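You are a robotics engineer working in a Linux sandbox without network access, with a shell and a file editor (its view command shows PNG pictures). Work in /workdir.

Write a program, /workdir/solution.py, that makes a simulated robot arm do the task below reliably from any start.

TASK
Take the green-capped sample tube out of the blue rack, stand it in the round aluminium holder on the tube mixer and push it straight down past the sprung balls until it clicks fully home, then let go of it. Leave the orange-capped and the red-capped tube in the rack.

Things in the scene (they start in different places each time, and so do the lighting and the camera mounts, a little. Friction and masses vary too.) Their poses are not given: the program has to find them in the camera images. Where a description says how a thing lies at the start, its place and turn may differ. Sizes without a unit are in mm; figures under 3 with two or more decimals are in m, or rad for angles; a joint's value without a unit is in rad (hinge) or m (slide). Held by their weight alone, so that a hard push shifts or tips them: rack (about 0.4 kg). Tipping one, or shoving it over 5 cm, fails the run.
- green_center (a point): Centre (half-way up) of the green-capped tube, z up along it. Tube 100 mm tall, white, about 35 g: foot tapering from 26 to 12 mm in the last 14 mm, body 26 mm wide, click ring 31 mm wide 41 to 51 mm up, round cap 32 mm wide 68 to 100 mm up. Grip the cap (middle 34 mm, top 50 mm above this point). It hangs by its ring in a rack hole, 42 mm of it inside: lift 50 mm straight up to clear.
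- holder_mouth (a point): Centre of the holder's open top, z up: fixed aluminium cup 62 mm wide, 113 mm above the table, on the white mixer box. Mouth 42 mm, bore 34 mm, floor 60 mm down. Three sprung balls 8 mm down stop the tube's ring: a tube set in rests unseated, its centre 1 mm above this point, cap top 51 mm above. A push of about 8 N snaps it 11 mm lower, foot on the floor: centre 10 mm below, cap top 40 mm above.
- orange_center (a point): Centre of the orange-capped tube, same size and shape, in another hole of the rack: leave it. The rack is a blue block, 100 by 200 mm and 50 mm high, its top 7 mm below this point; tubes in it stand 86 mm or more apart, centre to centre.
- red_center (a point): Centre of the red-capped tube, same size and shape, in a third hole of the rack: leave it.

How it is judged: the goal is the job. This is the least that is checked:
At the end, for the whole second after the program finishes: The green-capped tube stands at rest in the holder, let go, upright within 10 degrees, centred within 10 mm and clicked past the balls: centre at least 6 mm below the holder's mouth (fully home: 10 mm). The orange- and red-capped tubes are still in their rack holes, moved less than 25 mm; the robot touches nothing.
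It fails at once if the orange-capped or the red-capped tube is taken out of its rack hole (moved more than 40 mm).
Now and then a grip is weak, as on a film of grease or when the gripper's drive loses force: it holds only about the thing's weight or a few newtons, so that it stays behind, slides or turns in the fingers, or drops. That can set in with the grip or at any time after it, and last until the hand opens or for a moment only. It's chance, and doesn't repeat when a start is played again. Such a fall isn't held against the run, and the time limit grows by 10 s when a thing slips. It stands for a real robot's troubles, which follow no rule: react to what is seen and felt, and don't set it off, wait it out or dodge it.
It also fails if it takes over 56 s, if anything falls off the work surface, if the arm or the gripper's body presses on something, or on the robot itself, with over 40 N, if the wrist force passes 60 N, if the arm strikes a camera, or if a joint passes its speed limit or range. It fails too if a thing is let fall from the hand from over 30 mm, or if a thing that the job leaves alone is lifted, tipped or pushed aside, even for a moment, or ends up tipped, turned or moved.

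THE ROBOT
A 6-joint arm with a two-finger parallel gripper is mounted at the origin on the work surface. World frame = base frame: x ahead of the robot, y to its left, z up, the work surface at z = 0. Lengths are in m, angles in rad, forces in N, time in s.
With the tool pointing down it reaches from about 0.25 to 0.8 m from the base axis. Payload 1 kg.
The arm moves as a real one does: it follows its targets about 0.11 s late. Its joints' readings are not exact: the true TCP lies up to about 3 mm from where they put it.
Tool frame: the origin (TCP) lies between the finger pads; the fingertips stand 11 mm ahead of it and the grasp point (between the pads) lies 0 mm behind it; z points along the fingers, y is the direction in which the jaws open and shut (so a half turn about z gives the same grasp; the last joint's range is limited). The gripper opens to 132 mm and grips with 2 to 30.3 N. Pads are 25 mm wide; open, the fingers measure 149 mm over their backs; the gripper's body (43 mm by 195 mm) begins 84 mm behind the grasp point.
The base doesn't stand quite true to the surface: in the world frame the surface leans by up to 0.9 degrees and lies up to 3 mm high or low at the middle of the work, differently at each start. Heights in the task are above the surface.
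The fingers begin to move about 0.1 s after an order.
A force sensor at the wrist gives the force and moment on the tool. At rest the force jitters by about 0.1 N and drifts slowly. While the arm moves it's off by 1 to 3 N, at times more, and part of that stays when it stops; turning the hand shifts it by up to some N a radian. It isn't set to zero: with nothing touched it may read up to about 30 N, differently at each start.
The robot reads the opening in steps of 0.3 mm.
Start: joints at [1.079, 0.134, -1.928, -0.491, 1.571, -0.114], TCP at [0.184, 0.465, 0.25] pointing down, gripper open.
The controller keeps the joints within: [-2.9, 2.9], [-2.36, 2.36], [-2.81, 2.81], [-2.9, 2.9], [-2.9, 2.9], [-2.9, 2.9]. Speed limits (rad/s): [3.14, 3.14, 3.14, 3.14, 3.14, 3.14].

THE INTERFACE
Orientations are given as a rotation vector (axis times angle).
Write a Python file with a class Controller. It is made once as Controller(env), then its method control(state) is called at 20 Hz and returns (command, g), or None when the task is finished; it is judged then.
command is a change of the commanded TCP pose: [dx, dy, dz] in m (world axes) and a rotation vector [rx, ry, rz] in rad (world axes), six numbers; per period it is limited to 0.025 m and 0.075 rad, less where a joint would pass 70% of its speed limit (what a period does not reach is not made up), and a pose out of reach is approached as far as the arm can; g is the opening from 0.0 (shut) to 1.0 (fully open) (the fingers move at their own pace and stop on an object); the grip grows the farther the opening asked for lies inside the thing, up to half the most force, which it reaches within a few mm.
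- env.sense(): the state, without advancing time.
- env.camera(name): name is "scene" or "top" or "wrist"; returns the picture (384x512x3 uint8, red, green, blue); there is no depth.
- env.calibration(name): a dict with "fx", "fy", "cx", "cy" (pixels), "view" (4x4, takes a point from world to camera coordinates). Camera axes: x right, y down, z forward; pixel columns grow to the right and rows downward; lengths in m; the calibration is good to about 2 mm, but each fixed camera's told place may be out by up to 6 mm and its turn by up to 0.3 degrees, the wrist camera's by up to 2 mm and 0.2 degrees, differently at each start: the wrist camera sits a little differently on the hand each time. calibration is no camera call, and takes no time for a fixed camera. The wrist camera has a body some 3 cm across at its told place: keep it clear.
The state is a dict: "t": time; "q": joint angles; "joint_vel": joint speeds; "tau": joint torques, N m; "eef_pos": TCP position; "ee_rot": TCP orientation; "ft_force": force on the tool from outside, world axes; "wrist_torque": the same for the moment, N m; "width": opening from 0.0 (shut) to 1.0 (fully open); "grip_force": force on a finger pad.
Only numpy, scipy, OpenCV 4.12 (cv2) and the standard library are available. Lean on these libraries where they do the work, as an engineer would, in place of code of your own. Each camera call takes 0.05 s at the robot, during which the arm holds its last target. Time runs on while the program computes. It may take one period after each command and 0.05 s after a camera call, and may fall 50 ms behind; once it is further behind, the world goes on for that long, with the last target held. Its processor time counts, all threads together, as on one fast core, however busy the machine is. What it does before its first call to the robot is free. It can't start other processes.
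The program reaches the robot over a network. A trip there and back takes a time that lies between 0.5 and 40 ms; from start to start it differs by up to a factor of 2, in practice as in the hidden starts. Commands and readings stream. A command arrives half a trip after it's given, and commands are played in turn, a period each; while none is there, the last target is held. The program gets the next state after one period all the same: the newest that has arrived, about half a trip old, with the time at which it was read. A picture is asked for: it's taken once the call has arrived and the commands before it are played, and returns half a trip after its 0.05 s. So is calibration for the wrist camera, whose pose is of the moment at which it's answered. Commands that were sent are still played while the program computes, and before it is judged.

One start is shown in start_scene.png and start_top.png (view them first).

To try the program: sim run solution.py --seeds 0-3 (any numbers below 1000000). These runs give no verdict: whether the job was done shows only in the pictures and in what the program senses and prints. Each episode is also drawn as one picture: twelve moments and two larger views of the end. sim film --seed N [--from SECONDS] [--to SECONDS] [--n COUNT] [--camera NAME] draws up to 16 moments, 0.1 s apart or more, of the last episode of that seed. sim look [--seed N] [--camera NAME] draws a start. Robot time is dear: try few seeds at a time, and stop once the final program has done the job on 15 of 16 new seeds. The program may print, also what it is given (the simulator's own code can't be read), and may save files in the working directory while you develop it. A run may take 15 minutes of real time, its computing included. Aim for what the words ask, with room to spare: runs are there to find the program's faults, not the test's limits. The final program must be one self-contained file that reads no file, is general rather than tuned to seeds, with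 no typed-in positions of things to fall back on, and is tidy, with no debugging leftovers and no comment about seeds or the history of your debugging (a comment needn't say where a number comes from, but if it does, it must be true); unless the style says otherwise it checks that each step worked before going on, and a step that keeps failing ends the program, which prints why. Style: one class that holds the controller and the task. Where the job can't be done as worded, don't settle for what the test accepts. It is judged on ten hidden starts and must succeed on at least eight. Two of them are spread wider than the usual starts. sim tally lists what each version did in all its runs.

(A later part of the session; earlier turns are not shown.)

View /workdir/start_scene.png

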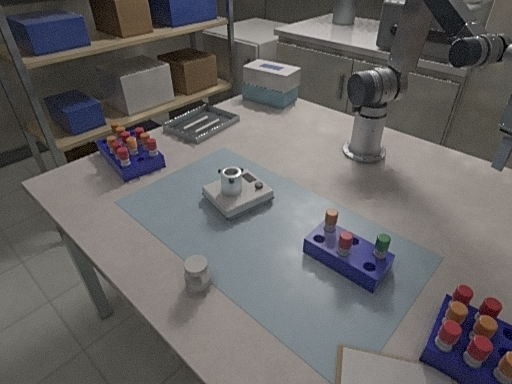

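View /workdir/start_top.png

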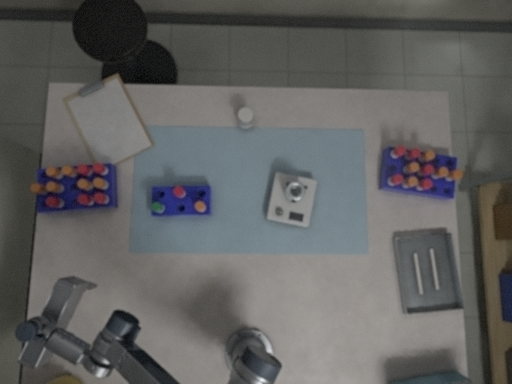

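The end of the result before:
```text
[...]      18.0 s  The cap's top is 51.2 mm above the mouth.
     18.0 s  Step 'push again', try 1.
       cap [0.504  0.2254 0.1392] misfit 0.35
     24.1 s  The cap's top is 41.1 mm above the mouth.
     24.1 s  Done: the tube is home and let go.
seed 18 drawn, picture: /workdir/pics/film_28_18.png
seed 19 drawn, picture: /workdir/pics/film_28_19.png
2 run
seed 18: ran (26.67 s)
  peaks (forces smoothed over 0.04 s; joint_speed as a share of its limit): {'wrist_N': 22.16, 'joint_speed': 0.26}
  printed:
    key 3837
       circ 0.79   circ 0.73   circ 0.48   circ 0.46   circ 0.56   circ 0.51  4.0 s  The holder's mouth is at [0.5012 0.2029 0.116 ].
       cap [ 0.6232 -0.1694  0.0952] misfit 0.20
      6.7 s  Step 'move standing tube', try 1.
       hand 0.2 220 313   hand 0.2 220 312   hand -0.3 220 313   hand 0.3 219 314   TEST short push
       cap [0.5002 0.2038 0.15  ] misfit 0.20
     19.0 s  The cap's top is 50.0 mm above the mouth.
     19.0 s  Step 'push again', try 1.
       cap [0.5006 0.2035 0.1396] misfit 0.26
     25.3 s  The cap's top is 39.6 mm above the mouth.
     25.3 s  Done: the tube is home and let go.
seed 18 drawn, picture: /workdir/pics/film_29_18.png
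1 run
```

```bash
cd /workdir; cat -n solution.py | sed -n '1,55p;160,560p'; awk 'length>120{print FILENAME": "FNR": "length}' solution.py
```

```text
     1	"""Take the green-capped tube from its rack and click it home in the mixer's holder.
     2	
     3	The top camera gives rough places and pairs of wrist pictures give exact ones. After each
     4	handling step the tube is measured afresh, and the next step follows from where it is.
     5	
     6	A hand pose is [x, y, z, yaw, tilt]. With no tilt the fingers point down and the wrist camera
     7	lies towards the yaw's heading; a positive tilt leans the hand that way. The jaws stay level.
     8	"""
     9	from collections import Counter, namedtuple
    10	
    11	import cv2
    12	import numpy as np
    13	from scipy.ndimage import map_coordinates
    14	from scipy.optimize import least_squares
    15	from scipy.spatial.transform import Rotation
    16	
    17	PERIOD = 0.05
    18	UP = np.array([0.0, 0.0, 1.0])
    19	TRIES = 3
    20	
    21	# The tube's place is always given by the centre of its cap.
    22	CAP_RADIUS = 0.016
    23	CAP_HALF_LENGTH = 0.016
    24	BODY_RADIUS = 0.013
    25	TUBE_LENGTH = 0.100
    26	CAP_TO_FOOT = TUBE_LENGTH - CAP_HALF_LENGTH
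    27	RACK_HEIGHT = 0.050
    28	CAP_OVER_RACK = 0.041
    29	MOUTH_HEIGHT = 0.113
    30	BORE_RADIUS = 0.018
    31	RIM_RADII = (0.020, 0.0305)
    32	CAP_OVER_MOUTH = 0.024
    33	CENTRED = 0.009
    34	
    35	SHOULDER_HEIGHT, SHOULDER_OFFSET = 0.251, 0.057
    36	WRIST_LINK, HAND_LENGTH = 0.156, 0.205
    37	JAW_SPAN = 0.132
    38	JAW_PLAY = 0.024
    39	
    40	VIEW_HEIGHT = 0.16
    41	CARRY_HEIGHT = 0.23
    42	TOUCH_FORCE = 6.0
    43	PUSH_FORCE = 18.0
    44	FIRM_GRIP = 8.0
    45	
    46	View = namedtuple("View", "image matrix eye")
    47	Tube = namedtuple("Tube", "cap axis")
    48	Grasp = namedtuple("Grasp", "pose width clearance", defaults=(2 * CAP_RADIUS, 0.0))
    49	
    50	
    51	def orientation(pose):
    52	    return Rotation.from_euler("xyz", [np.pi, pose[4], pose[3]])
    53	
    54	
    55	def reachable(pose):
   160	
   161	
   162	def fit_fallen_axis(views, cap):
   163	    """Foot-to-cap direction that best puts the tube's white body between two edges in the views."""
   164	    heading, rise = np.radians(np.mgrid[0:360:2, -36:61:4]).reshape(2, -1)
   165	    axes = np.c_[np.cos(heading) * np.cos(rise), np.sin(heading) * np.cos(rise), np.sin(rise)]
   166	    axes = axes[cap[2] - CAP_TO_FOOT * axes[:, 2] > 0]
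   167	    spine = cap - np.array([0.020, 0.025, 0.030, 0.047, 0.052, 0.057, 0.062, 0.067])[:, None] * axes[:, None]
   168	    score = np.zeros(len(axes))
   169	    for view in views:
   170	        image = cv2.GaussianBlur(view.image, (0, 0), 0.8).astype(np.float32)
   171	        across = np.cross(axes, view.eye - cap)[:, None]
   172	        across /= np.linalg.norm(across, axis=-1, keepdims=True)
   173	        inner, outer = BODY_RADIUS - 0.0012, BODY_RADIUS + 0.0012
   174	        middle, *flanks = (cv2.remap(image, project(view, spine + offset * across).astype(np.float32),
   175	                                     None, cv2.INTER_LINEAR) for offset in (0, inner, outer, -inner, -outer))
   176	        for inside, outside in (flanks[:2], flanks[2:]):
   177	            step = np.linalg.norm(inside - outside, axis=-1)
   178	            score += np.mean(step / (step + 25), axis=1)
   179	        score += np.mean(middle.min(axis=-1) - 2 * np.ptp(middle, axis=-1), axis=1) / 255
   180	    return axes[score.argmax()]
   181	
   182	
   183	def fit_fallen_tube(views, patches, guess, lowest):
   184	    """The tube's place and direction, and the misfit between the views, the first being from above."""
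   185	    axis = fit_fallen_axis(views[:1], on_level(views[0], patches[0].mean(axis=0), max(guess[2], lowest)))
   186	    across = np.cross(UP, axis) / np.hypot(*axis[:2])
   187	    # The body hides part of the cap, so the green patch is a poor guide along the tube.
   188	    weights = np.array([across, 0.1 * np.cross(UP, across)])
   189	
   190	    def misfit(cap):
   191	        return np.concatenate([weights @ (on_level(view, patch.mean(axis=0), cap[2]) - cap)
   192	                               for view, patch in zip(views, patches)])
   193	
   194	    fit = least_squares(misfit, guess)
   195	    cap = on_level(views[0], patches[0].mean(axis=0), max(fit.x[2], lowest))
   196	    return Tube(cap, fit_fallen_axis(views, cap)), np.abs(fit.fun).max()
   197	
   198	
   199	class Controller:
   200	    """Runs the task as a generator that yields one command each period."""
   201	
   202	    def __init__(self, env):
   203	        self.env = env
   204	        self.state = env.sense()
   205	        side = Rotation.from_rotvec(self.state["ee_rot"]).apply([1, 0, 0])
   206	        self.pose = np.r_[self.state["eef_pos"], np.arctan2(side[1], side[0]), 0.0]
   207	        self.lookout = self.pose.copy()
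   208	        eye = np.linalg.inv(env.calibration("wrist")["view"])[:3, 3]
   209	        self.camera_mount = orientation(self.pose).inv().apply(eye - self.pose[:3])
   210	        self.opening = JAW_SPAN / 2
   211	        self.held = None
   212	        self.felt_floor = False
   213	        self.mouth = None
   214	        self.overview = None
   215	        self.steps = self.task()
   216	
   217	    def control(self, state):
   218	        self.state = state
   219	        return next(self.steps, None)
   220	
   221	    def report(self, text):
   222	        print(f"{self.state['t']:5.1f} s  {text}")
   223	
   224	    # The task
   225	
   226	    def task(self):
   227	        try:
   228	            guess = self.spot_cap(("top", "scene"), RACK_HEIGHT + CAP_OVER_RACK)
   229	            yield from self.find_holder()
   230	            yield from self.seat_tube(guess)
   231	            self.report("Done: the tube is home and let go.")
   232	        except RuntimeError as error:
   233	            self.report(f"Giving up: {error}.")
   234	
   235	    def seat_tube(self, guess):
   236	        """Look at the tube and do what its place calls for, until it is seen to be home."""
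   237	        tries = Counter()
   238	        while True:
   239	            tube = yield from self.find_tube(guess)
   240	            offset = tube.cap - self.mouth
   241	            if np.hypot(*offset[:2]) <= CENTRED and offset[2] > CAP_RADIUS:
   242	                self.report(f"The cap's top is {1000 * (offset[2] + CAP_HALF_LENGTH):.1f} mm above the mouth.")
   243	                # On the balls it is 11 mm too high; a push that met the floor allows more camera error.
   244	                if offset[2] - CAP_OVER_MOUTH < (0.006 if self.felt_floor else 0.003):
   245	                    return
   246	                step = self.push_again
   247	            elif tube.axis[2] == 1:
   248	                step = self.move_standing_tube
   249	            else:
   250	                step = self.move_fallen_tube
   251	            name = step.__name__.replace("_", " ")
   252	            tries[name] += 1
   253	            if tries[name] > TRIES:
   254	                raise RuntimeError(f"'{name}' did not work in {TRIES} tries")
   255	            self.report(f"Step '{name}', try {tries[name]}.")
   256	            self.felt_floor = False
   257	            try:
   258	                guess = yield from step(tube)
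   259	            except RuntimeError as error:
   260	                self.report(f"Trouble: {error}.")
   261	                if self.held is not None:
   262	                    raise
   263	                guess = None
   264	            yield from self.release()
   265	
   266	    def move_standing_tube(self, tube):
   267	        hover = np.r_[self.mouth[:2], CARRY_HEIGHT, 0, 0]
   268	        return (yield from self.bring_to_holder(Grasp(np.r_[tube.cap, 0, 0]), hover))
   269	
   270	    def push_again(self, tube):
   271	        yield from self.take(Grasp(np.r_[tube.cap, 0, 0]))
   272	        return (yield from self.push_home(self.state["ft_force"]))
   273	
   274	    def move_fallen_tube(self, tube):
   275	        """Take the cap at a slant and turn the tube upright; where there's no room, shift it first."""
   276	        clearance = self.map_obstacles()
   277	        plan = self.plan_slanted_grasp(tube, clearance, self.pose)
   278	        if plan is not None:
   279	            return (yield from self.bring_to_holder(*plan))
   280	        grasp = self.plan_overhead_grasp(tube, clearance)
   281	        pose, laid = self.plan_laying_down(tube, grasp, clearance)
   282	        yield from self.take(grasp)
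   283	        yield from self.lift(grasp, max(VIEW_HEIGHT, tube.cap[2] + 0.09))
   284	        yield from self.set_down(pose)
   285	        return laid.cap
   286	
   287	    def bring_to_holder(self, grasp, hover):
   288	        """Carry the tube to the pose that holds it upright over the holder, and put it in."""
   289	        yield from self.take(grasp)
   290	        yield from self.lift(grasp)
   291	        yield from self.move(hover)
   292	        yield from self.settle()
   293	        # The jaws have centred the tube, so a sideways offset seen now is the camera's own error.
   294	        sideways_offset, _ = self.held_cap()
   295	        hover[:3] -= orientation(hover).apply([0, np.clip(sideways_offset, -0.004, 0.004), 0])
   296	        # If the foot meets the rim, the tube has turned in the fingers: try leaning either way.
   297	        for pose in filter(reachable, (hover + [0, 0, 0, 0, lean] for lean in (0, 0.17, -0.17))):
   298	            yield from self.move(pose)
   299	            yield from self.settle()
   300	            free_force = self.state["ft_force"]
   301	            if (yield from self.descend(self.mouth[2] + CAP_TO_FOOT - 0.018, TOUCH_FORCE, free_force)):
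   302	                return (yield from self.push_home(free_force))
   303	            yield from self.move(pose)
   304	        yield from self.set_down(grasp.pose)
   305	        raise RuntimeError("the tube's foot does not enter the holder")
   306	
   307	    def push_home(self, free_force):
   308	        """Push until the holder's floor pushes back, or a sliding grip brings the fingers near the rim."""
   309	        lowest = self.mouth[2] + fingertip_drop(self.pose[4]) + 0.004
   310	        self.felt_floor = not (yield from self.descend(lowest, PUSH_FORCE, free_force, speed=0.025))
   311	        yield from self.wait(0.15)
   312	        return self.mouth + CAP_OVER_MOUTH * UP
   313	
   314	    # Planning for a fallen tube
   315	
   316	    def map_obstacles(self):
   317	        """A function of hand pose and jaw opening: the hand's least height over the racks and the mixer."""
   318	        half_size, step = 0.7, 0.004
   319	        view, seen_mouth = self.overview
   320	        low, _ = plan_view(view, (*seen_mouth[:2], RACK_HEIGHT), half_size, step)
   321	        high, _ = plan_view(view, (*seen_mouth[:2], RACK_HEIGHT + CAP_OVER_RACK + 0.01), half_size, step)
   322	        from_mouth = np.hypot(*(np.indices(low.shape[:2]) * step - half_size))
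   323	        red, green, blue = cv2.split(low.astype(np.float32))
   324	        racks = blue > 1.3 * np.maximum(red, green)
   325	        mixer = (from_mouth < 0.13) & (blue < 1.07 * red)
   326	        red, green, blue = cv2.split(high.astype(np.float32))
   327	        caps = red > 1.25 * np.maximum(green, blue)
   328	        heights = np.where(caps | (from_mouth < 0.038), MOUTH_HEIGHT, np.where(racks | mixer, RACK_HEIGHT, -0.02))
   329	        heights = cv2.dilate(heights, np.ones((3, 3)))
   330	
   331	        def clearance(pose, opening):
   332	            finger = np.mgrid[-0.0125:0.0125:3j, opening / 2:opening / 2 + 0.009:2j, -0.084:0.011:11j]
   333	            body = np.mgrid[-0.022:0.022:4j, -0.098:0.098:15j, -0.15:-0.084:4j]
   334	            camera = np.mgrid[-0.02:0.02:3j, -0.02:0.02:3j, -0.02:0.02:3j]
   335	            finger, body, camera = (part.reshape(3, -1).T for part in (finger, body, camera))
   336	            hand = np.r_[finger, finger * [1, -1, 1], body, camera + self.camera_mount]
   337	            points = pose[:3] + orientation(pose).apply(hand)
   338	            cells = (points[:, 1::-1] - self.mouth[1::-1] + half_size) / step
   339	            return np.min(points[:, 2] - map_coordinates(heights, cells.T, order=0, mode="nearest"))
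   340	
   341	        return clearance
   342	
   343	    def plan_slanted_grasp(self, tube, clearance, start):
   344	        """A clear grasp from over the cap's end and the pose that stands the tube over the holder, or None."""
   345	        lean = np.arccos(tube.axis[2])
   346	        tangents = np.arctan2(self.mouth[1], self.mouth[0]) + np.array([-1, 1]) * np.pi / 2
   347	        for sign in sorted((-1, 1), key=lambda sign: -sign * tube.axis[0]):
   348	            yaw = np.arctan2(sign * tube.axis[1], sign * tube.axis[0])
   349	            for slant in np.minimum(lean, np.radians([45, 37, 28])):
   350	                pose = np.r_[tube.cap + (fingertip_drop(slant) - 0.012) * UP, yaw, sign * slant]
   351	                hover_yaw = tangents[np.abs(tangents - yaw).argmin()] if slant < lean else 0
   352	                hover = np.r_[self.mouth[:2], CARRY_HEIGHT, hover_yaw, sign * (slant - lean)]
   353	                hover[:2] -= (orientation(hover) * orientation(pose).inv()).apply(tube.cap - pose[:3])[:2]
   354	                room = clearance(pose, 2 * CAP_RADIUS + JAW_PLAY)
   355	                route = start, at_height(pose, start[2]), pose, at_height(pose, CARRY_HEIGHT), hover
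   356	                if room > 0.003 and lean - slant < np.radians(65) and route_reachable(*route):
   357	                    return Grasp(pose, clearance=room), hover
   358	        return None
   359	
   360	    def plan_laying_down(self, tube, grasp, clearance):
   361	        """The nearest hand pose that lays the tube on bare surface, fit for a slanted grasp, and the laid tube."""
   362	        step = 0.004
   363	        image, to_world = plan_view(self.overview[0], (0.5, 0, 0), 0.5, step)
   364	        edges = cv2.Canny(cv2.GaussianBlur(cv2.cvtColor(image, cv2.COLOR_RGB2GRAY), (0, 0), 1), 50, 70)
   365	        bare = cv2.distanceTransform(255 - edges, cv2.DIST_L2, 5) * step > 0.08
   366	        spots = np.insert(10 * np.argwhere(bare[::10, ::10])[:, ::-1], 2, 1, axis=1) @ to_world.T
   367	        spots = spots[(np.abs(np.linalg.norm(spots, axis=1) - 0.48) < 0.14) & (np.abs(spots[:, 1]) < 0.4)]
   368	        heading = np.arctan2(tube.axis[1], tube.axis[0])
   369	        for spot in sorted(spots, key=lambda spot: np.linalg.norm(spot - tube.cap)):
   370	            for turn in np.radians([0, 40, -40, 80, -80]):
   371	                axis = np.array([np.cos(heading + turn), np.sin(heading + turn), 0])
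   372	                laid = Tube(spot + (TUBE_LENGTH / 2 - CAP_HALF_LENGTH) * axis + CAP_RADIUS * UP, axis)
   373	                position = laid.cap + Rotation.from_rotvec(turn * UP).apply(grasp.pose[:3] - tube.cap)
   374	                pose = np.r_[position[:2], CAP_RADIUS - 0.004, grasp.pose[3] + turn, 0]
   375	                route = at_height(grasp.pose, VIEW_HEIGHT), at_height(pose, VIEW_HEIGHT), pose
   376	                if (clearance(pose, grasp.width + JAW_PLAY) > 0 and route_reachable(*route)
   377	                        and self.plan_slanted_grasp(laid, clearance, np.r_[laid.cap[:2], VIEW_HEIGHT, 0, 0])):
   378	                    return pose, laid
   379	        raise RuntimeError("there is no free place to lay the tube")
   380	
   381	    def plan_overhead_grasp(self, tube, clearance):
   382	        """The roomiest grasp from above: across the ring, the cap or the body, or from end to end."""
   383	        heading = np.arctan2(tube.axis[1], tube.axis[0])
   384	        ways = [(0.036, 0, 0.031), (0.0, 0, 2 * CAP_RADIUS), (0.06, 0, 2 * BODY_RADIUS),
   385	                (TUBE_LENGTH / 2 - CAP_HALF_LENGTH, np.pi / 2, TUBE_LENGTH)]
   386	        grasps = []
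   387	        for back, turn, width in ways:
   388	            for yaw in sorted(heading + turn + np.pi * np.arange(-2, 2), key=abs)[:2]:
   389	                pose = np.r_[tube.cap - back * tube.axis + 0.003 * UP, yaw, 0]
   390	                if reachable(pose):
   391	                    grasps.append(Grasp(pose, width, clearance(pose, width + JAW_PLAY)))
   392	        if not grasps:
   393	            raise RuntimeError("the fallen tube is out of reach")
   394	        return max(grasps, key=lambda grasp: min(grasp.clearance, 0.005))
   395	
   396	    # Handling
   397	
   398	    def take(self, grasp):
   399	        self.opening = grasp.width + JAW_PLAY
   400	        yield from self.move(at_height(grasp.pose, self.pose[2]))
   401	        yield from self.move(at_height(grasp.pose, grasp.pose[2] + max(0.035, 0.015 - grasp.clearance)))
   402	        yield from self.settle()
   403	        yield from self.descend(grasp.pose[2], TOUCH_FORCE, self.state["ft_force"])
   404	        if self.pose[2] > grasp.pose[2] + 0.006:
   405	            raise RuntimeError("something is in the fingers' way")
   406	        yield from self.settle()
   407	        self.opening = grasp.width - 0.018
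   408	        yield from self.wait(0.55)
   409	        width = self.state["width"] * JAW_SPAN
   410	        if abs(width - grasp.width) > 0.008:
   411	            raise RuntimeError("the fingers missed the tube")
   412	        if self.state["grip_force"] < FIRM_GRIP:
   413	            raise RuntimeError("the grip is weak")
   414	        self.held = width
   415	
   416	    def lift(self, grasp, height=CARRY_HEIGHT):
   417	        """Lift straight up; a tube that slides in the fingers is put back."""
   418	        _, first_rows = self.held_cap()
   419	        for stop in (self.pose[2] + 0.02, height):
   420	            yield from self.move(at_height(self.pose, stop), speed=0.12)
   421	            yield from self.wait(0.15)
   422	            _, rows = self.held_cap()
   423	            # A reflection may shift one edge of the green patch; a slide shifts both.
   424	            if np.abs(rows - first_rows).min() > 3 or self.state["grip_force"] < FIRM_GRIP:
   425	                yield from self.set_down(grasp.pose)
   426	                raise RuntimeError("the tube slips in the fingers")
   427	
   428	    def set_down(self, pose):
   429	        """Lower the held tube at this pose until it is borne, and open the fingers."""
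   430	        yield from self.move(at_height(pose, self.pose[2]))
   431	        yield from self.move(at_height(pose, min(self.pose[2], pose[2] + 0.06)), speed=0.12)
   432	        yield from self.settle()
   433	        yield from self.descend(pose[2], TOUCH_FORCE, self.state["ft_force"])
   434	        yield from self.open_fingers()
   435	
   436	    def open_fingers(self):
   437	        if self.held is not None or self.state["grip_force"] > 0.5:
   438	            self.opening = self.state["width"] * JAW_SPAN + JAW_PLAY
   439	            self.held = None
   440	            yield from self.wait(0.45)
   441	
   442	    def release(self):
   443	        """Let go and rise clear of everything on the table."""
   444	        yield from self.open_fingers()
   445	        if self.pose[2] < CARRY_HEIGHT:
   446	            height = np.clip(self.pose[2] + 0.065, VIEW_HEIGHT, CARRY_HEIGHT)
   447	            yield from self.move(at_height(self.pose, height))
   448	        self.opening = JAW_SPAN / 2
   449	
   450	    # Seeing
   451	
   452	    def look(self, name):
   453	        image = self.env.camera(name)
   454	        told = self.env.calibration(name)
   455	        pose = np.array(told["view"])
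   456	        lens = np.array([[told["fx"], 0, told["cx"]], [0, told["fy"], told["cy"]], [0, 0, 1]])
   457	        return View(image, lens @ pose[:3], -pose[:3, :3].T @ pose[:3, 3])
   458	
   459	    def look_from(self, pose):
   460	        yield from self.move(pose)
   461	        yield from self.settle()
   462	        return self.look("wrist")
   463	
   464	    def look_twice(self, point, height):
   465	        """Two wrist pictures: one with the camera over the point, one with the fingers over it."""
   466	        over = np.r_[point[:2], height, 0, 0]
   467	        choices = [over - [share * self.camera_mount[0], 0, 0, 0, 0] for share in (1, 0.65, -0.8)]
   468	        aside = next(filter(reachable, choices), over)
   469	        return [(yield from self.look_from(aside)), (yield from self.look_from(over))]
   470	
   471	    def find_holder(self):
   472	        top = self.look("top")
   473	        candidates = find_circles(top, (0.4, 0, MOUTH_HEIGHT), 0.6, 0.003, [BORE_RADIUS], dark_inside=True, count=6)
   474	        candidates = [place for place, _ in candidates if reachable(np.r_[place, 0, 0])]
   475	        for place in candidates[:TRIES]:
   476	            view = yield from self.look_from(np.r_[place[0] - 0.03, place[1], CARRY_HEIGHT, 0, 0])
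   477	            [(self.mouth, score)] = find_circles(view, place, 0.14, 0.001, RIM_RADII)
   478	            if score < 0.36:
   479	                continue
   480	            views = yield from self.look_twice(self.mouth, VIEW_HEIGHT)
   481	            for _ in range(2):
   482	                rims = [find_circles(view, self.mouth, 0.042, 0.0004, RIM_RADII)[0] for view in views]
   483	                self.mouth = triangulate(views, [project(view, rim) for view, (rim, _) in zip(views, rims)])
   484	            if min(score for _, score in rims) > 0.28 and abs(self.mouth[2] - MOUTH_HEIGHT) < 0.015:
   485	                self.overview = top, min([*candidates, self.mouth + 0.02 * UP],
   486	                                         key=lambda seen: np.linalg.norm(seen - self.mouth))
   487	                self.report(f"The holder's mouth is at {self.mouth.round(4)}.")
   488	                return
   489	        raise RuntimeError("the holder was not found")
   490	
   491	    def spot_cap(self, cameras, height):
   492	        """Rough place of a green cap at this height, from the first camera that sees it, or None."""
   493	        for name in cameras:
   494	            view = self.look(name)
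   495	            patch = green_pixels(view)
   496	            if patch is not None:
   497	                return on_level(view, patch.mean(axis=0), height)
   498	        return None
   499	
   500	    def find_tube(self, guess):
   501	        """Measure the tube with the wrist camera, searching for it first if need be."""
   502	        for _ in range(2 * TRIES):
   503	            if guess is None:
   504	                yield from self.settle()
   505	                guess = self.spot_cap(("wrist", "top", "scene"), CAP_RADIUS)
   506	            if guess is None:
   507	                yield from self.move(self.lookout)
   508	                continue
   509	            tube, guess = yield from self.measure_tube(guess)
   510	            if tube is not None:
   511	                return tube
   512	        raise RuntimeError("the green-capped tube was not found at rest")
   513	
   514	    def measure_tube(self, guess):
   515	        """The tube if it is seen well and at rest near the guess, and a better guess if there is one."""
   516	        near_holder = np.linalg.norm(guess[:2] - self.mouth[:2]) < 0.12
   517	        views = yield from self.look_twice(guess, self.mouth[2] + 0.085 if near_holder else VIEW_HEIGHT)
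   518	        patches = [green_pixels(view) for view in views]
   519	        if any(patch is None for patch in patches):
   520	            return None, None
   521	        centres = [patch.mean(axis=0) for patch in patches]
   522	        centre = triangulate(views, centres)
   523	        if np.linalg.norm(project(views[1], centre) - centres[1]) > 6 or not -0.04 < centre[2] < 0.2:
   524	            return None, None
   525	        if np.linalg.norm(centre[:2] - guess[:2]) > 0.035 or any(patch.min() == 0 for patch in patches):
   526	            return None, centre
   527	        cap, misfit = fit_standing_cap(views, patches, centre)
   528	        off_centre = np.linalg.norm(cap[:2] - self.mouth[:2])
   529	        if cap[2] > self.mouth[2] + CAP_RADIUS and CENTRED < off_centre < 0.05:
   530	            # A tube that leans in the holder crosses the holder's axis a little below the mouth.
   531	            axis = centre - self.mouth + 0.012 * UP
   532	            return Tube(centre, axis / np.linalg.norm(axis)), centre
   533	        if misfit < 0.0009 and cap[2] > RACK_HEIGHT + CAP_RADIUS:
   534	            return Tube(cap, UP), cap
   535	        views.append((yield from self.look_from(self.pose + [0, np.copysign(0.08, guess[1] - self.mouth[1]), 0, 0, 0])))
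   536	        patches.append(green_pixels(views[-1]))
   537	        if patches[-1] is None:
   538	            return None, None
   539	        tube, misfit = fit_fallen_tube(views, patches, centre, self.mouth[2] - MOUTH_HEIGHT + CAP_RADIUS)
   540	        return tube if misfit < 0.004 else None, tube.cap
   541	
   542	    def held_cap(self):
   543	        """The held cap's sideways offset from the TCP, and its first and last row in the picture."""
   544	        view = self.look("wrist")
   545	        patch = green_pixels(view)
   546	        if patch is None:
   547	            self.held = None
   548	            raise RuntimeError("the tube is not in the hand")
   549	        ray = orientation(self.pose).inv().apply(np.linalg.solve(view.matrix[:, :3], [*patch.mean(axis=0), 1]))
   550	        return self.camera_mount[1] - ray[1] * self.camera_mount[2] / ray[2], patch[[0, -1], 1]
   551	
   552	    # Moving
   553	
   554	    def command(self, pose):
   555	        if self.held is not None and self.state["width"] * JAW_SPAN < self.held - 0.01:
   556	            self.held = None
   557	            raise RuntimeError("the tube has slipped out of the fingers")
   558	        turn = orientation(pose) * orientation(self.pose).inv()
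   559	        change = np.r_[pose[:3] - self.pose[:3], turn.as_rotvec()]
   560	        self.pose = pose
solution.py: 601: 125
```

```bash
cd /workdir; python3 - <<'E'
from ed import *
rep('''            self.held = None
            raise RuntimeError("the tube is not in the hand")
''','''            return 0.0, np.zeros(2)
''')
rep('''and its first and last row in the picture."""''','''and its first and last picture row; zeros if unseen."""''')
between("# The tube's place","View = ",'''# The things. The tube's place is always given by the centre of its cap.
CAP_RADIUS = 0.016
CAP_HALF_LENGTH = 0.016
BODY_RADIUS = 0.013
TUBE_LENGTH = 0.100
CAP_TO_FOOT = TUBE_LENGTH - CAP_HALF_LENGTH
RACK_HEIGHT = 0.050
CAP_IN_RACK = 0.091             # over the table
MOUTH_HEIGHT = 0.113            # over the table
CAP_OVER_MOUTH = 0.024          # when fully home
DARK_BORE_RADIUS = 0.018        # as the top camera sees it
RIM_RADII = (0.020, 0.0305)     # inner and outer edge, as the wrist camera sees them

# The robot.
SHOULDER_HEIGHT, SHOULDER_OFFSET = 0.251, 0.057
WRIST_LINK, HAND_LENGTH = 0.156, 0.205
JAW_SPAN = 0.132
WORK_CENTRE = (0.45, 0.0)       # middle of the area in front of the arm that is searched

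# The handling.
VIEW_HEIGHT = 0.16
CARRY_HEIGHT = 0.23
JAW_PLAY = 0.024                # how much wider than the tube the jaws open
CENTRED = 0.009                 # a cap this near the holder's axis stands in the holder
TOUCH_FORCE = 6.0
PUSH_FORCE = 18.0
FIRM_GRIP = 8.0

''')
rep('''        candidates = find_circles(top, (0.4, 0, MOUTH_HEIGHT), 0.6, 0.003, [BORE_RADIUS], dark_inside=True, count=6)
        candidates = [place for place, _ in candidates if reachable(np.r_[place, 0, 0])]
''','''        bores = find_circles(self.overview, (*WORK_CENTRE, MOUTH_HEIGHT), 0.55, 0.003, [DARK_BORE_RADIUS],
                             dark_inside=True, count=6)
        candidates = [place for place, _ in bores if reachable(np.r_[place, 0, 0])]
''')
rep('''        top = self.look("top")
''','''        """Try the dark round spots of the top picture until the wrist camera sees the holder's rim."""
        self.overview = self.look("top")
''')
between("                self.overview = top, min","                self.report(f\"The holder","")
rep('''        view, seen_mouth = self.overview
        low, _ = plan_view(view, (*seen_mouth[:2], RACK_HEIGHT), half_size, step)
        high, _ = plan_view(view, (*seen_mouth[:2], RACK_HEIGHT + CAP_OVER_RACK + 0.01), half_size, step)
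''','''        # Centring the map on the holder as the top camera sees it cancels most of that camera's error.
        [(centre, _)] = find_circles(self.overview, self.mouth, 0.051, 0.003, [DARK_BORE_RADIUS], dark_inside=True)
        low, _ = plan_view(self.overview, (*centre[:2], RACK_HEIGHT), half_size, step)
        high, _ = plan_view(self.overview, (*centre[:2], CAP_IN_RACK + 0.01), half_size, step)
''')
rep("plan_view(self.overview[0], (0.5, 0, 0), 0.5, step)","plan_view(self.overview, (*WORK_CENTRE, 0), 0.5, step)")
rep("RACK_HEIGHT + CAP_OVER_RACK)","CAP_IN_RACK)")
rep('''        if misfit < 0.0009 and cap[2] > RACK_HEIGHT + CAP_RADIUS:
''','''        table = self.mouth[2] - MOUTH_HEIGHT
        at_rack_height = abs(cap[2] - table - CAP_IN_RACK) < 0.01
        if cap[2] > RACK_HEIGHT + CAP_RADIUS and misfit < (0.0014 if at_rack_height else 0.0009):
''')
rep('''        views.append((yield from self.look_from(self.pose + [0, np.copysign(0.08, guess[1] - self.mouth[1]), 0, 0, 0])))
''','''        beside = self.pose + [0, np.copysign(0.08, guess[1] - self.mouth[1]), 0, 0, 0]
        views.append((yield from self.look_from(beside)))
''')
rep("self.mouth[2] - MOUTH_HEIGHT + CAP_RADIUS)","table + CAP_RADIUS)")
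rep("return tube if misfit < 0.004 else None, tube.cap","return (tube if misfit < 0.004 else None), tube.cap")
rep('''            yield self.command(self.pose + [*np.clip(give, -0.0005, 0.0005), -min(drop, self.pose[2] - height + 1e-6), 0, 0])
''','''            yield self.command(np.r_[self.pose[:2] + give, max(height, self.pose[2] - drop), self.pose[3:]])
''')
rep("give = 0.00006 * (force[:2] - np.clip(force[:2], -2, 2))","give = np.clip(0.00006 * (force[:2] - np.clip(force[:2], -2, 2)), -0.0005, 0.0005)")
rep("        self.held = None\n        self.felt_floor = False\n        self.mouth = None\n        self.overview = None\n",
"""        self.held = None            # the jaws' gap on the held tube
        self.felt_floor = False     # whether the last push ended on a firm stop
        self.mouth = None
        self.overview = None        # the top picture of the undisturbed table
""")
rep('''    def take(self, grasp):
''','''    def take(self, grasp):
        """Come down around the tube, close the jaws and check the grip."""
''')
rep('''    def command(self, pose):
''','''    def command(self, pose):
        """The command that takes the target to this pose; it also watches for a lost tube."""
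''')
rep("    # The task\n","    # The task. Each handling step returns the place where it has left the cap.\n")
rep("mask = greenness > max(0.08, 0.35 * greenness.max())","mask = greenness > np.clip(0.35 * greenness.max(), 0.08, GREEN)")
rep("TRIES = 3\n","TRIES = 3\nGREEN = 1\n")
save()
E
cat > thr.py <<'E'
import pickle,glob,numpy as np,cv2, solution as S
np.set_printoptions(precision=2,suppress=True,linewidth=170)
D=[]
for f in sorted(glob.glob('data/r_*.pkl')):
    rec,log=pickle.load(open(f,'rb')); W=[S.View(*r[2]) for r in rec if r[1]=='wrist']; D+=[W[3:5],W[-2:]]
base=None
for G in (1,.14,.12,.10):
    S.GREEN=G; o=[]
    for V in D:
        P=[S.green_pixels(v) for v in V]; c,m=S.fit_standing_cap(V,P,S.triangulate(V,[p.mean(0) for p in P])); o.append(np.r_[c,m]*1e3)
    o=np.array(o); base=o if base is None else base
    print(G,'shift',(o-base)[::2].mean(0),(o-base)[1::2].mean(0),np.abs(o-base).max(0),'misfit',o[:,3].max())
lo=[]
for V in D:
  for v in V:
    r,g,b=cv2.split(cv2.blur(v.image,(3,3)).astype(np.float32)); e=(g-np.maximum(r,.25*r+.75*b))/(g+25); P=S.green_pixels(v).astype(int)
    lo.append((np.median(e[P[:,1],P[:,0]]),e.max()))
print(np.min(lo,0),np.max(lo,0))
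E
python3 thr.py
```

```text
1 shift [0. 0. 0. 0.] [0. 0. 0. 0.] [0. 0. 0. 0.] misfit 0.39632337989094985
0.14 shift [0. 0. 0. 0.] [0. 0. 0. 0.] [0. 0. 0. 0.] misfit 0.39632337989094985
0.12 shift [ 0.  0.  0. -0.] [0. 0. 0. 0.] [0.   0.   0.01 0.  ] misfit 0.39632337989094985
0.1 shift [-0.01 -0.    0.08  0.  ] [-0.01 -0.01  0.04  0.01] [0.07 0.05 0.56 0.02] misfit 0.40524522115670236
[0.21 0.26] [0.32 0.34]
```

```bash
cd /workdir; python3 - <<'E'
from ed import *
rep("np.clip(0.35 * greenness.max(), 0.08, GREEN)","max(0.08, 0.35 * greenness.max())")
rep("GREEN = 1\n","")
save()
E
awk 'length>120{print FNR": "length}' solution.py; sim run solution.py --seeds 100-107
```

```text
seed 100: ran (22.11 s)
  peaks (forces smoothed over 0.04 s; joint_speed as a share of its limit): {'wrist_N': 19.46, 'joint_speed': 0.32}
  printed:
      5.3 s  The holder's mouth is at [ 0.5764 -0.168   0.113 ].
      7.9 s  Step 'move standing tube', try 1.
     20.8 s  The cap's top is 39.3 mm above the mouth.
     20.8 s  Done: the tube is home and let go.
seed 101: ran (20.35 s)
  peaks (forces smoothed over 0.04 s; joint_speed as a share of its limit): {'wrist_N': 20.34, 'joint_speed': 0.25}
  printed:
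      4.4 s  The holder's mouth is at [0.5504 0.1686 0.1111].
      6.5 s  Step 'move standing tube', try 1.
     19.0 s  The cap's top is 41.7 mm above the mouth.
     19.0 s  Done: the tube is home and let go.
seed 102: ran (22.62 s)
  peaks (forces smoothed over 0.04 s; joint_speed as a share of its limit): {'wrist_N': 20.78, 'joint_speed': 0.32}
  printed:
      5.3 s  The holder's mouth is at [ 0.549  -0.1823  0.1088].
      8.1 s  Step 'move standing tube', try 1.
     21.3 s  The cap's top is 38.5 mm above the mouth.
     21.3 s  Done: the tube is home and let go.
seed 103: ran (21.65 s)
  peaks (forces smoothed over 0.04 s; joint_speed as a share of its limit): {'wrist_N': 20.45, 'joint_speed': 0.29}
  printed:
      4.0 s  The holder's mouth is at [0.4942 0.1535 0.11  ].
      7.0 s  Step 'move standing tube', try 1.
     20.3 s  The cap's top is 41.8 mm above the mouth.
     20.3 s  Done: the tube is home and let go.
seed 104: ran (23.11 s)
  peaks (forces smoothed over 0.04 s; joint_speed as a share of its limit): {'wrist_N': 21.36, 'joint_speed': 0.34}
  printed:
      4.9 s  The holder's mouth is at [ 0.5168 -0.1528  0.113 ].
      8.2 s  Step 'move standing tube', try 1.
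     21.8 s  The cap's top is 40.1 mm above the mouth.
     21.8 s  Done: the tube is home and let go.
seed 105: ran (23.44 s)
  peaks (forces smoothed over 0.04 s; joint_speed as a share of its limit): {'wrist_N': 21.79, 'joint_speed': 0.34}
  printed:
      5.2 s  The holder's mouth is at [ 0.5206 -0.2085  0.117 ].
      8.7 s  Step 'move standing tube', try 1.
     22.1 s  The cap's top is 40.7 mm above the mouth.
     22.1 s  Done: the tube is home and let go.
seed 106: ran (21.25 s)
  peaks (forces smoothed over 0.04 s; joint_speed as a share of its limit): {'wrist_N': 20.07, 'joint_speed': 0.26}
  printed:
      4.5 s  The holder's mouth is at [0.5558 0.1351 0.1151].
      7.2 s  Step 'move standing tube', try 1.
     19.9 s  The cap's top is 40.6 mm above the mouth.
     19.9 s  Done: the tube is home and let go.
seed 107: ran (30.49 s)
  peaks (forces smoothed over 0.04 s; joint_speed as a share of its limit): {'wrist_N': 18.94, 'joint_speed': 0.34}
  printed:
      5.2 s  The holder's mouth is at [ 0.5294 -0.2198  0.114 ].
      8.5 s  Step 'move standing tube', try 1.
     11.1 s  Trouble: the grip is weak.
     15.9 s  Step 'move standing tube', try 2.
     29.1 s  The cap's top is 39.7 mm above the mouth.
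     29.1 s  Done: the tube is home and let go.
seed 100 drawn, picture: /workdir/pics/film_37_100.png
seed 101 drawn, picture: /workdir/pics/film_37_101.png
seed 102 drawn, picture: /workdir/pics/film_37_102.png
seed 103 drawn, picture: /workdir/pics/film_37_103.png
seed 104 drawn, picture: /workdir/pics/film_37_104.png
seed 105 drawn, picture: /workdir/pics/film_37_105.png
seed 106 drawn, picture: /workdir/pics/film_37_106.png
seed 107 drawn, picture: /workdir/pics/film_37_107.png
8 run
```

```bash
cd /workdir; sim run solution.py --seeds 108-115
```

```text
seed 108: ran (22.3 s)
  peaks (forces smoothed over 0.04 s; joint_speed as a share of its limit): {'wrist_N': 20.92, 'joint_speed': 0.36}
  printed:
      5.2 s  The holder's mouth is at [ 0.501  -0.2208  0.113 ].
      8.1 s  Step 'move standing tube', try 1.
     20.9 s  The cap's top is 39.7 mm above the mouth.
     20.9 s  Done: the tube is home and let go.
seed 109: ran (21.12 s)
  peaks (forces smoothed over 0.04 s; joint_speed as a share of its limit): {'wrist_N': 20.2, 'joint_speed': 0.26}
  printed:
      3.8 s  The holder's mouth is at [0.5168 0.2158 0.1121].
      6.7 s  Step 'move standing tube', try 1.
     19.8 s  The cap's top is 42.0 mm above the mouth.
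     19.8 s  Done: the tube is home and let go.
seed 110: ran (20.7 s)
  peaks (forces smoothed over 0.04 s; joint_speed as a share of its limit): {'wrist_N': 20.66, 'joint_speed': 0.26}
  printed:
      4.1 s  The holder's mouth is at [0.5494 0.1829 0.1152].
      6.7 s  Step 'move standing tube', try 1.
     19.4 s  The cap's top is 39.9 mm above the mouth.
     19.4 s  Done: the tube is home and let go.
seed 111: ran (22.37 s)
  peaks (forces smoothed over 0.04 s; joint_speed as a share of its limit): {'wrist_N': 18.99, 'joint_speed': 0.33}
  printed:
      5.3 s  The holder's mouth is at [ 0.5562 -0.2166  0.118 ].
      8.1 s  Step 'move standing tube', try 1.
     21.0 s  The cap's top is 39.1 mm above the mouth.
     21.0 s  Done: the tube is home and let go.
seed 112: ran (22.69 s)
  peaks (forces smoothed over 0.04 s; joint_speed as a share of its limit): {'wrist_N': 20.75, 'joint_speed': 0.35}
  printed:
      5.0 s  The holder's mouth is at [ 0.4866 -0.1782  0.112 ].
      8.2 s  Step 'move standing tube', try 1.
     21.3 s  The cap's top is 40.6 mm above the mouth.
     21.3 s  Done: the tube is home and let go.
seed 113: ran (21.74 s)
  peaks (forces smoothed over 0.04 s; joint_speed as a share of its limit): {'wrist_N': 20.33, 'joint_speed': 0.33}
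  printed:
      5.0 s  The holder's mouth is at [ 0.5276 -0.1287  0.116 ].
      7.7 s  Step 'move standing tube', try 1.
     20.4 s  The cap's top is 40.4 mm above the mouth.
     20.4 s  Done: the tube is home and let go.
seed 114: ran (20.6 s)
  peaks (forces smoothed over 0.04 s; joint_speed as a share of its limit): {'wrist_N': 19.93, 'joint_speed': 0.27}
  printed:
      4.3 s  The holder's mouth is at [0.5322 0.1479 0.109 ].
      6.6 s  Step 'move standing tube', try 1.
     19.2 s  The cap's top is 39.8 mm above the mouth.
     19.2 s  Done: the tube is home and let go.
seed 115: ran (22.47 s)
  peaks (forces smoothed over 0.04 s; joint_speed as a share of its limit): {'wrist_N': 20.19, 'joint_speed': 0.26}
  printed:
      4.3 s  The holder's mouth is at [0.5328 0.1931 0.11  ].
      7.5 s  Step 'move standing tube', try 1.
     21.1 s  The cap's top is 41.5 mm above the mouth.
     21.1 s  Done: the tube is home and let go.
seed 108 drawn, picture: /workdir/pics/film_45_108.png
seed 109 drawn, picture: /workdir/pics/film_45_109.png
seed 110 drawn, picture: /workdir/pics/film_45_110.png
seed 111 drawn, picture: /workdir/pics/film_45_111.png
seed 112 drawn, picture: /workdir/pics/film_45_112.png
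seed 113 drawn, picture: /workdir/pics/film_45_113.png
seed 114 drawn, picture: /workdir/pics/film_45_114.png
seed 115 drawn, picture: /workdir/pics/film_45_115.png
8 run
```

```bash
cd /workdir; python3 - <<'E'
import cv2,numpy as np,glob
ims=[]
for s in range(100,116):
    im=cv2.imread(glob.glob(f'pics/film_*_{s}.png')[0])
    a=cv2.resize(im[30:225,20:280],None,fx=1.3,fy=1.3); b=cv2.resize(im[480:675,920:1180],None,fx=1.3,fy=1.3); w=cv2.resize(im[760:1080,140:460],(a.shape[0],a.shape[0]))
    ims.append(cv2.putText(np.hstack([a,b,w]),str(s),(4,20),0,.7,(0,255,255),2))
cv2.imwrite('m.png',np.vstack([np.hstack(ims[i:i+2]) for i in range(0,16,2)]))
E
sim tally; grep -n -i -E "seed|debug|test|open\(" solution.py; wc -l solution.py
```

View /workdir/m.png

```text
version 1, probe.py: 1 runs, on seeds 1; peak wrist force 0 N, highest fall 0 mm, largest shift of a thing to be left alone 0 mm
version 2, probe.py: 3 runs, on seeds 0-2; peak wrist force 1 N, highest fall 0 mm, largest shift of a thing to be left alone 0 mm
version 3, dev.py: 3 runs, on seeds 3-5; peak wrist force 21 N, highest fall 0 mm, largest shift of a thing to be left alone 3 mm
version 4, dev.py: 6 runs, on seeds 4,6-10; peak wrist force 22 N, highest fall 0 mm, largest shift of a thing to be left alone 2 mm
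version 5, dev.py: 3 runs, on seeds 11-13; peak wrist force 19 N, highest fall 35 mm, largest shift of a thing to be left alone 2 mm
version 6, dev.py: 3 runs, on seeds 11-13; peak wrist force 24 N, highest fall 38 mm, largest shift of a thing to be left alone 2 mm
version 7, dev.py: 4 runs, on seeds 14-17; peak wrist force 22 N, highest fall 79 mm, largest shift of a thing to be left alone 2 mm
version 8, dev.py: 3 runs, on seeds 14,17-18; peak wrist force 26 N, highest fall 41 mm, largest shift of a thing to be left alone 2 mm
version 9, dev.py: 2 runs, on seeds 18-19; peak wrist force 23 N, highest fall 4 mm, largest shift of a thing to be left alone 2 mm
version 10, dev.py: 1 runs, on seeds 18; peak wrist force 22 N, highest fall 0 mm, largest shift of a thing to be left alone 2 mm
version 11, solution.py as it stands: 16 runs, on seeds 100-115; peak wrist force 22 N, highest fall 0 mm, largest shift of a thing to be left alone 2 mm
610 solution.py
```

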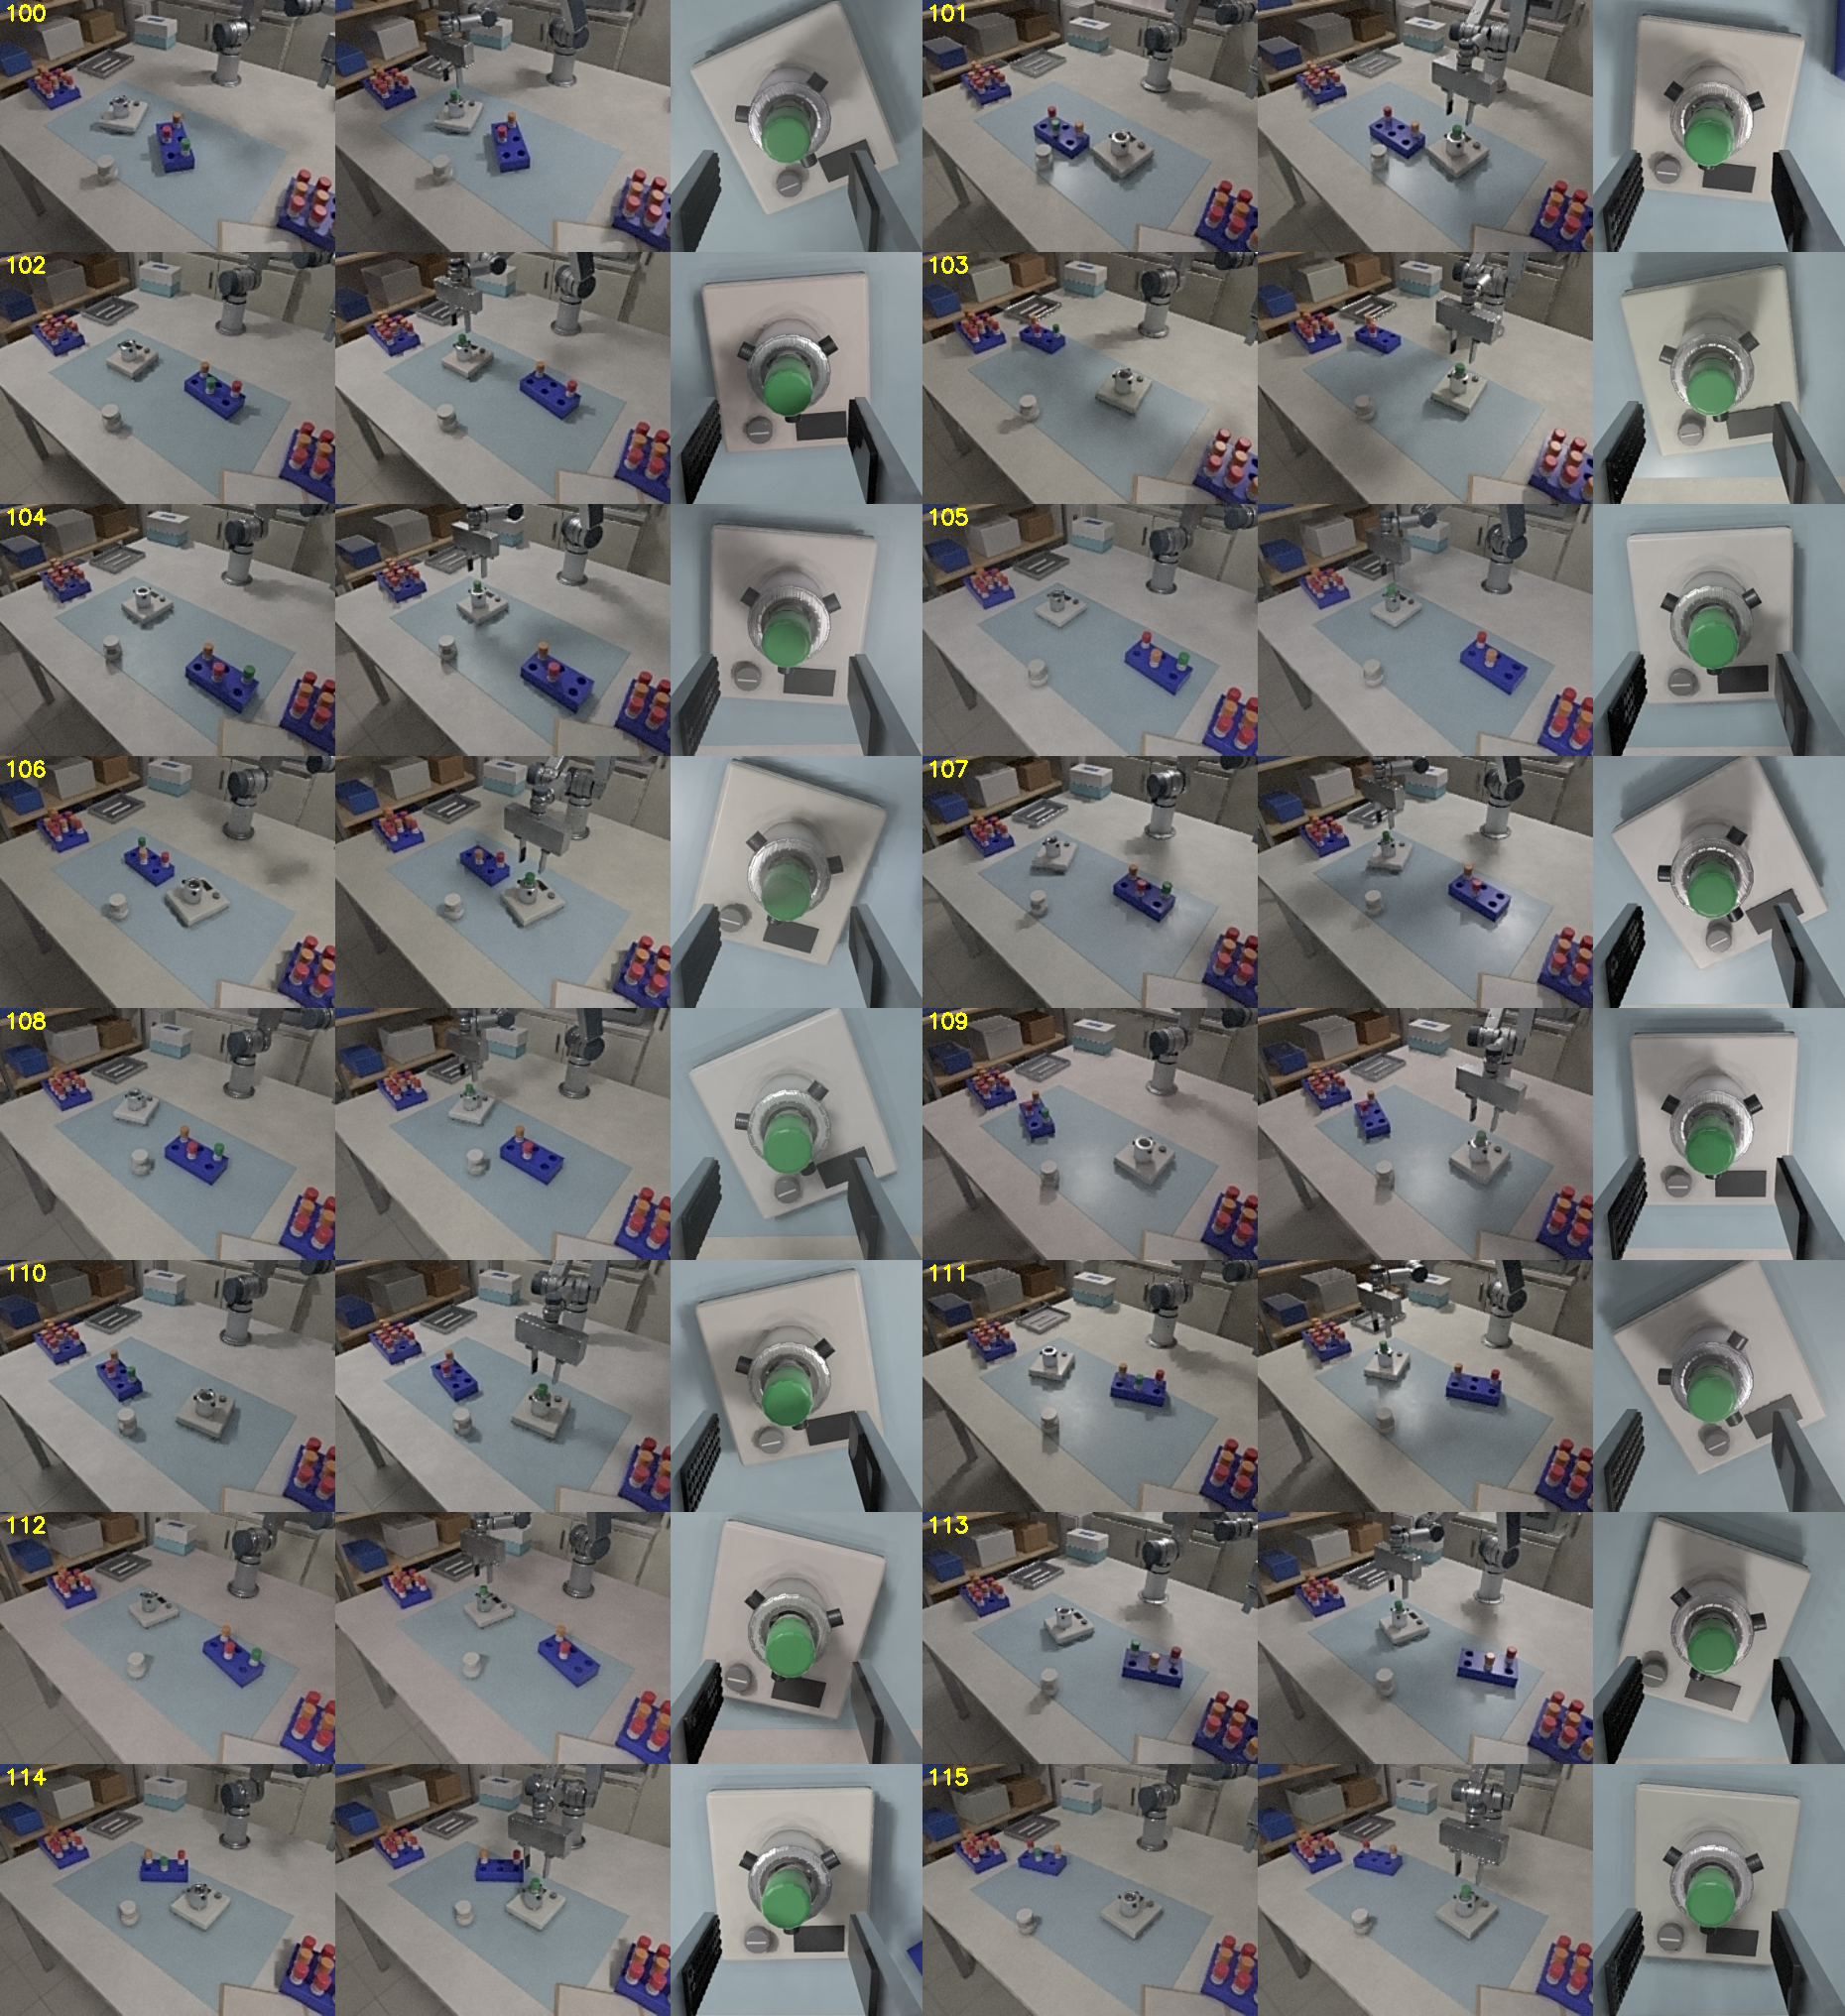

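```bash
cd /workdir; cat > replay.py <<'E'
import pickle,numpy as np,time, solution as S
np.set_printoptions(precision=3,suppress=True,linewidth=170)
def drive(g):
    try:
        while True: next(g)
    except StopIteration as e: return e.value
for key,mouth,times in (('12635',[.5018,-.1906,.113],(20.3,32.9)),('22567',[.5178,.1765,.1151],(17.0,)),('8746',[.4902,.2273,.1151],(19.3,))):
    rec,log=pickle.load(open(f'data/r_{key}.pkl','rb'))
    for T in times:
        c=S.Controller.__new__(S.Controller); c.mouth=np.array(mouth); c.overview=S.View(*rec[0][2]); c.camera_mount=np.array([.0765,.0056,-.1451])
        R=[r for r in rec if r[1]=='wrist' and r[0]<T+.06][-3:]; it=iter(R)
        def look_from(p):
            c.pose=p; yield 0; return S.View(*next(it)[2])
        c.look_from=look_from
        tube,_=drive(c.measure_tube(np.r_[R[1][3]['eef_pos'][:2],.016])); t=time.time()
        cl=c.map_obstacles(); plan=c.plan_slanted_grasp(tube,cl,c.pose); g=c.plan_overhead_grasp(tube,cl); lay=c.plan_laying_down(tube,g,cl)
        print(key,tube,'\n   slanted',plan and plan[0].pose,'lay',lay[0],'%.2fs'%(time.time()-t))
E
python3 replay.py; mkdir -p dev && mv *.py m*.png looks data dev/ && mv dev/solution.py . && rm -rf __pycache__; ls; sim tally | tail -1
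```

```text
12635 Tube(cap=array([ 0.737, -0.182,  0.021]), axis=array([0.949, 0.308, 0.07 ])) 
   slanted None lay [ 0.508 -0.021  0.012  0.314  0.   ] 0.01s
12635 Tube(cap=array([ 0.554, -0.009,  0.022]), axis=array([0.959, 0.275, 0.07 ])) 
   slanted [ 0.554 -0.009  0.026  0.279  0.646] lay [ 0.508 -0.021  0.012  0.279  0.   ] 0.01s
22567 Tube(cap=array([ 0.61 , -0.039,  0.024]), axis=array([0.982, 0.173, 0.07 ])) 
   slanted [ 0.61  -0.039  0.028  0.175  0.646] lay [ 0.59   0.02   0.012 -1.396  0.   ] 0.01s
8746 Tube(cap=array([0.587, 0.061, 0.023]), axis=array([-0.998,  0.   ,  0.07 ])) 
   slanted [ 0.587  0.061  0.026 -0.    -0.489] lay [0.592 0.06  0.012 0.    0.   ] 0.01s
dev
pics
solution.py
start_scene.png
start_top.png
version 11, solution.py as it stands: 16 runs, on seeds 100-115; peak wrist force 22 N, highest fall 0 mm, largest shift of a thing to be left alone 2 mm
```

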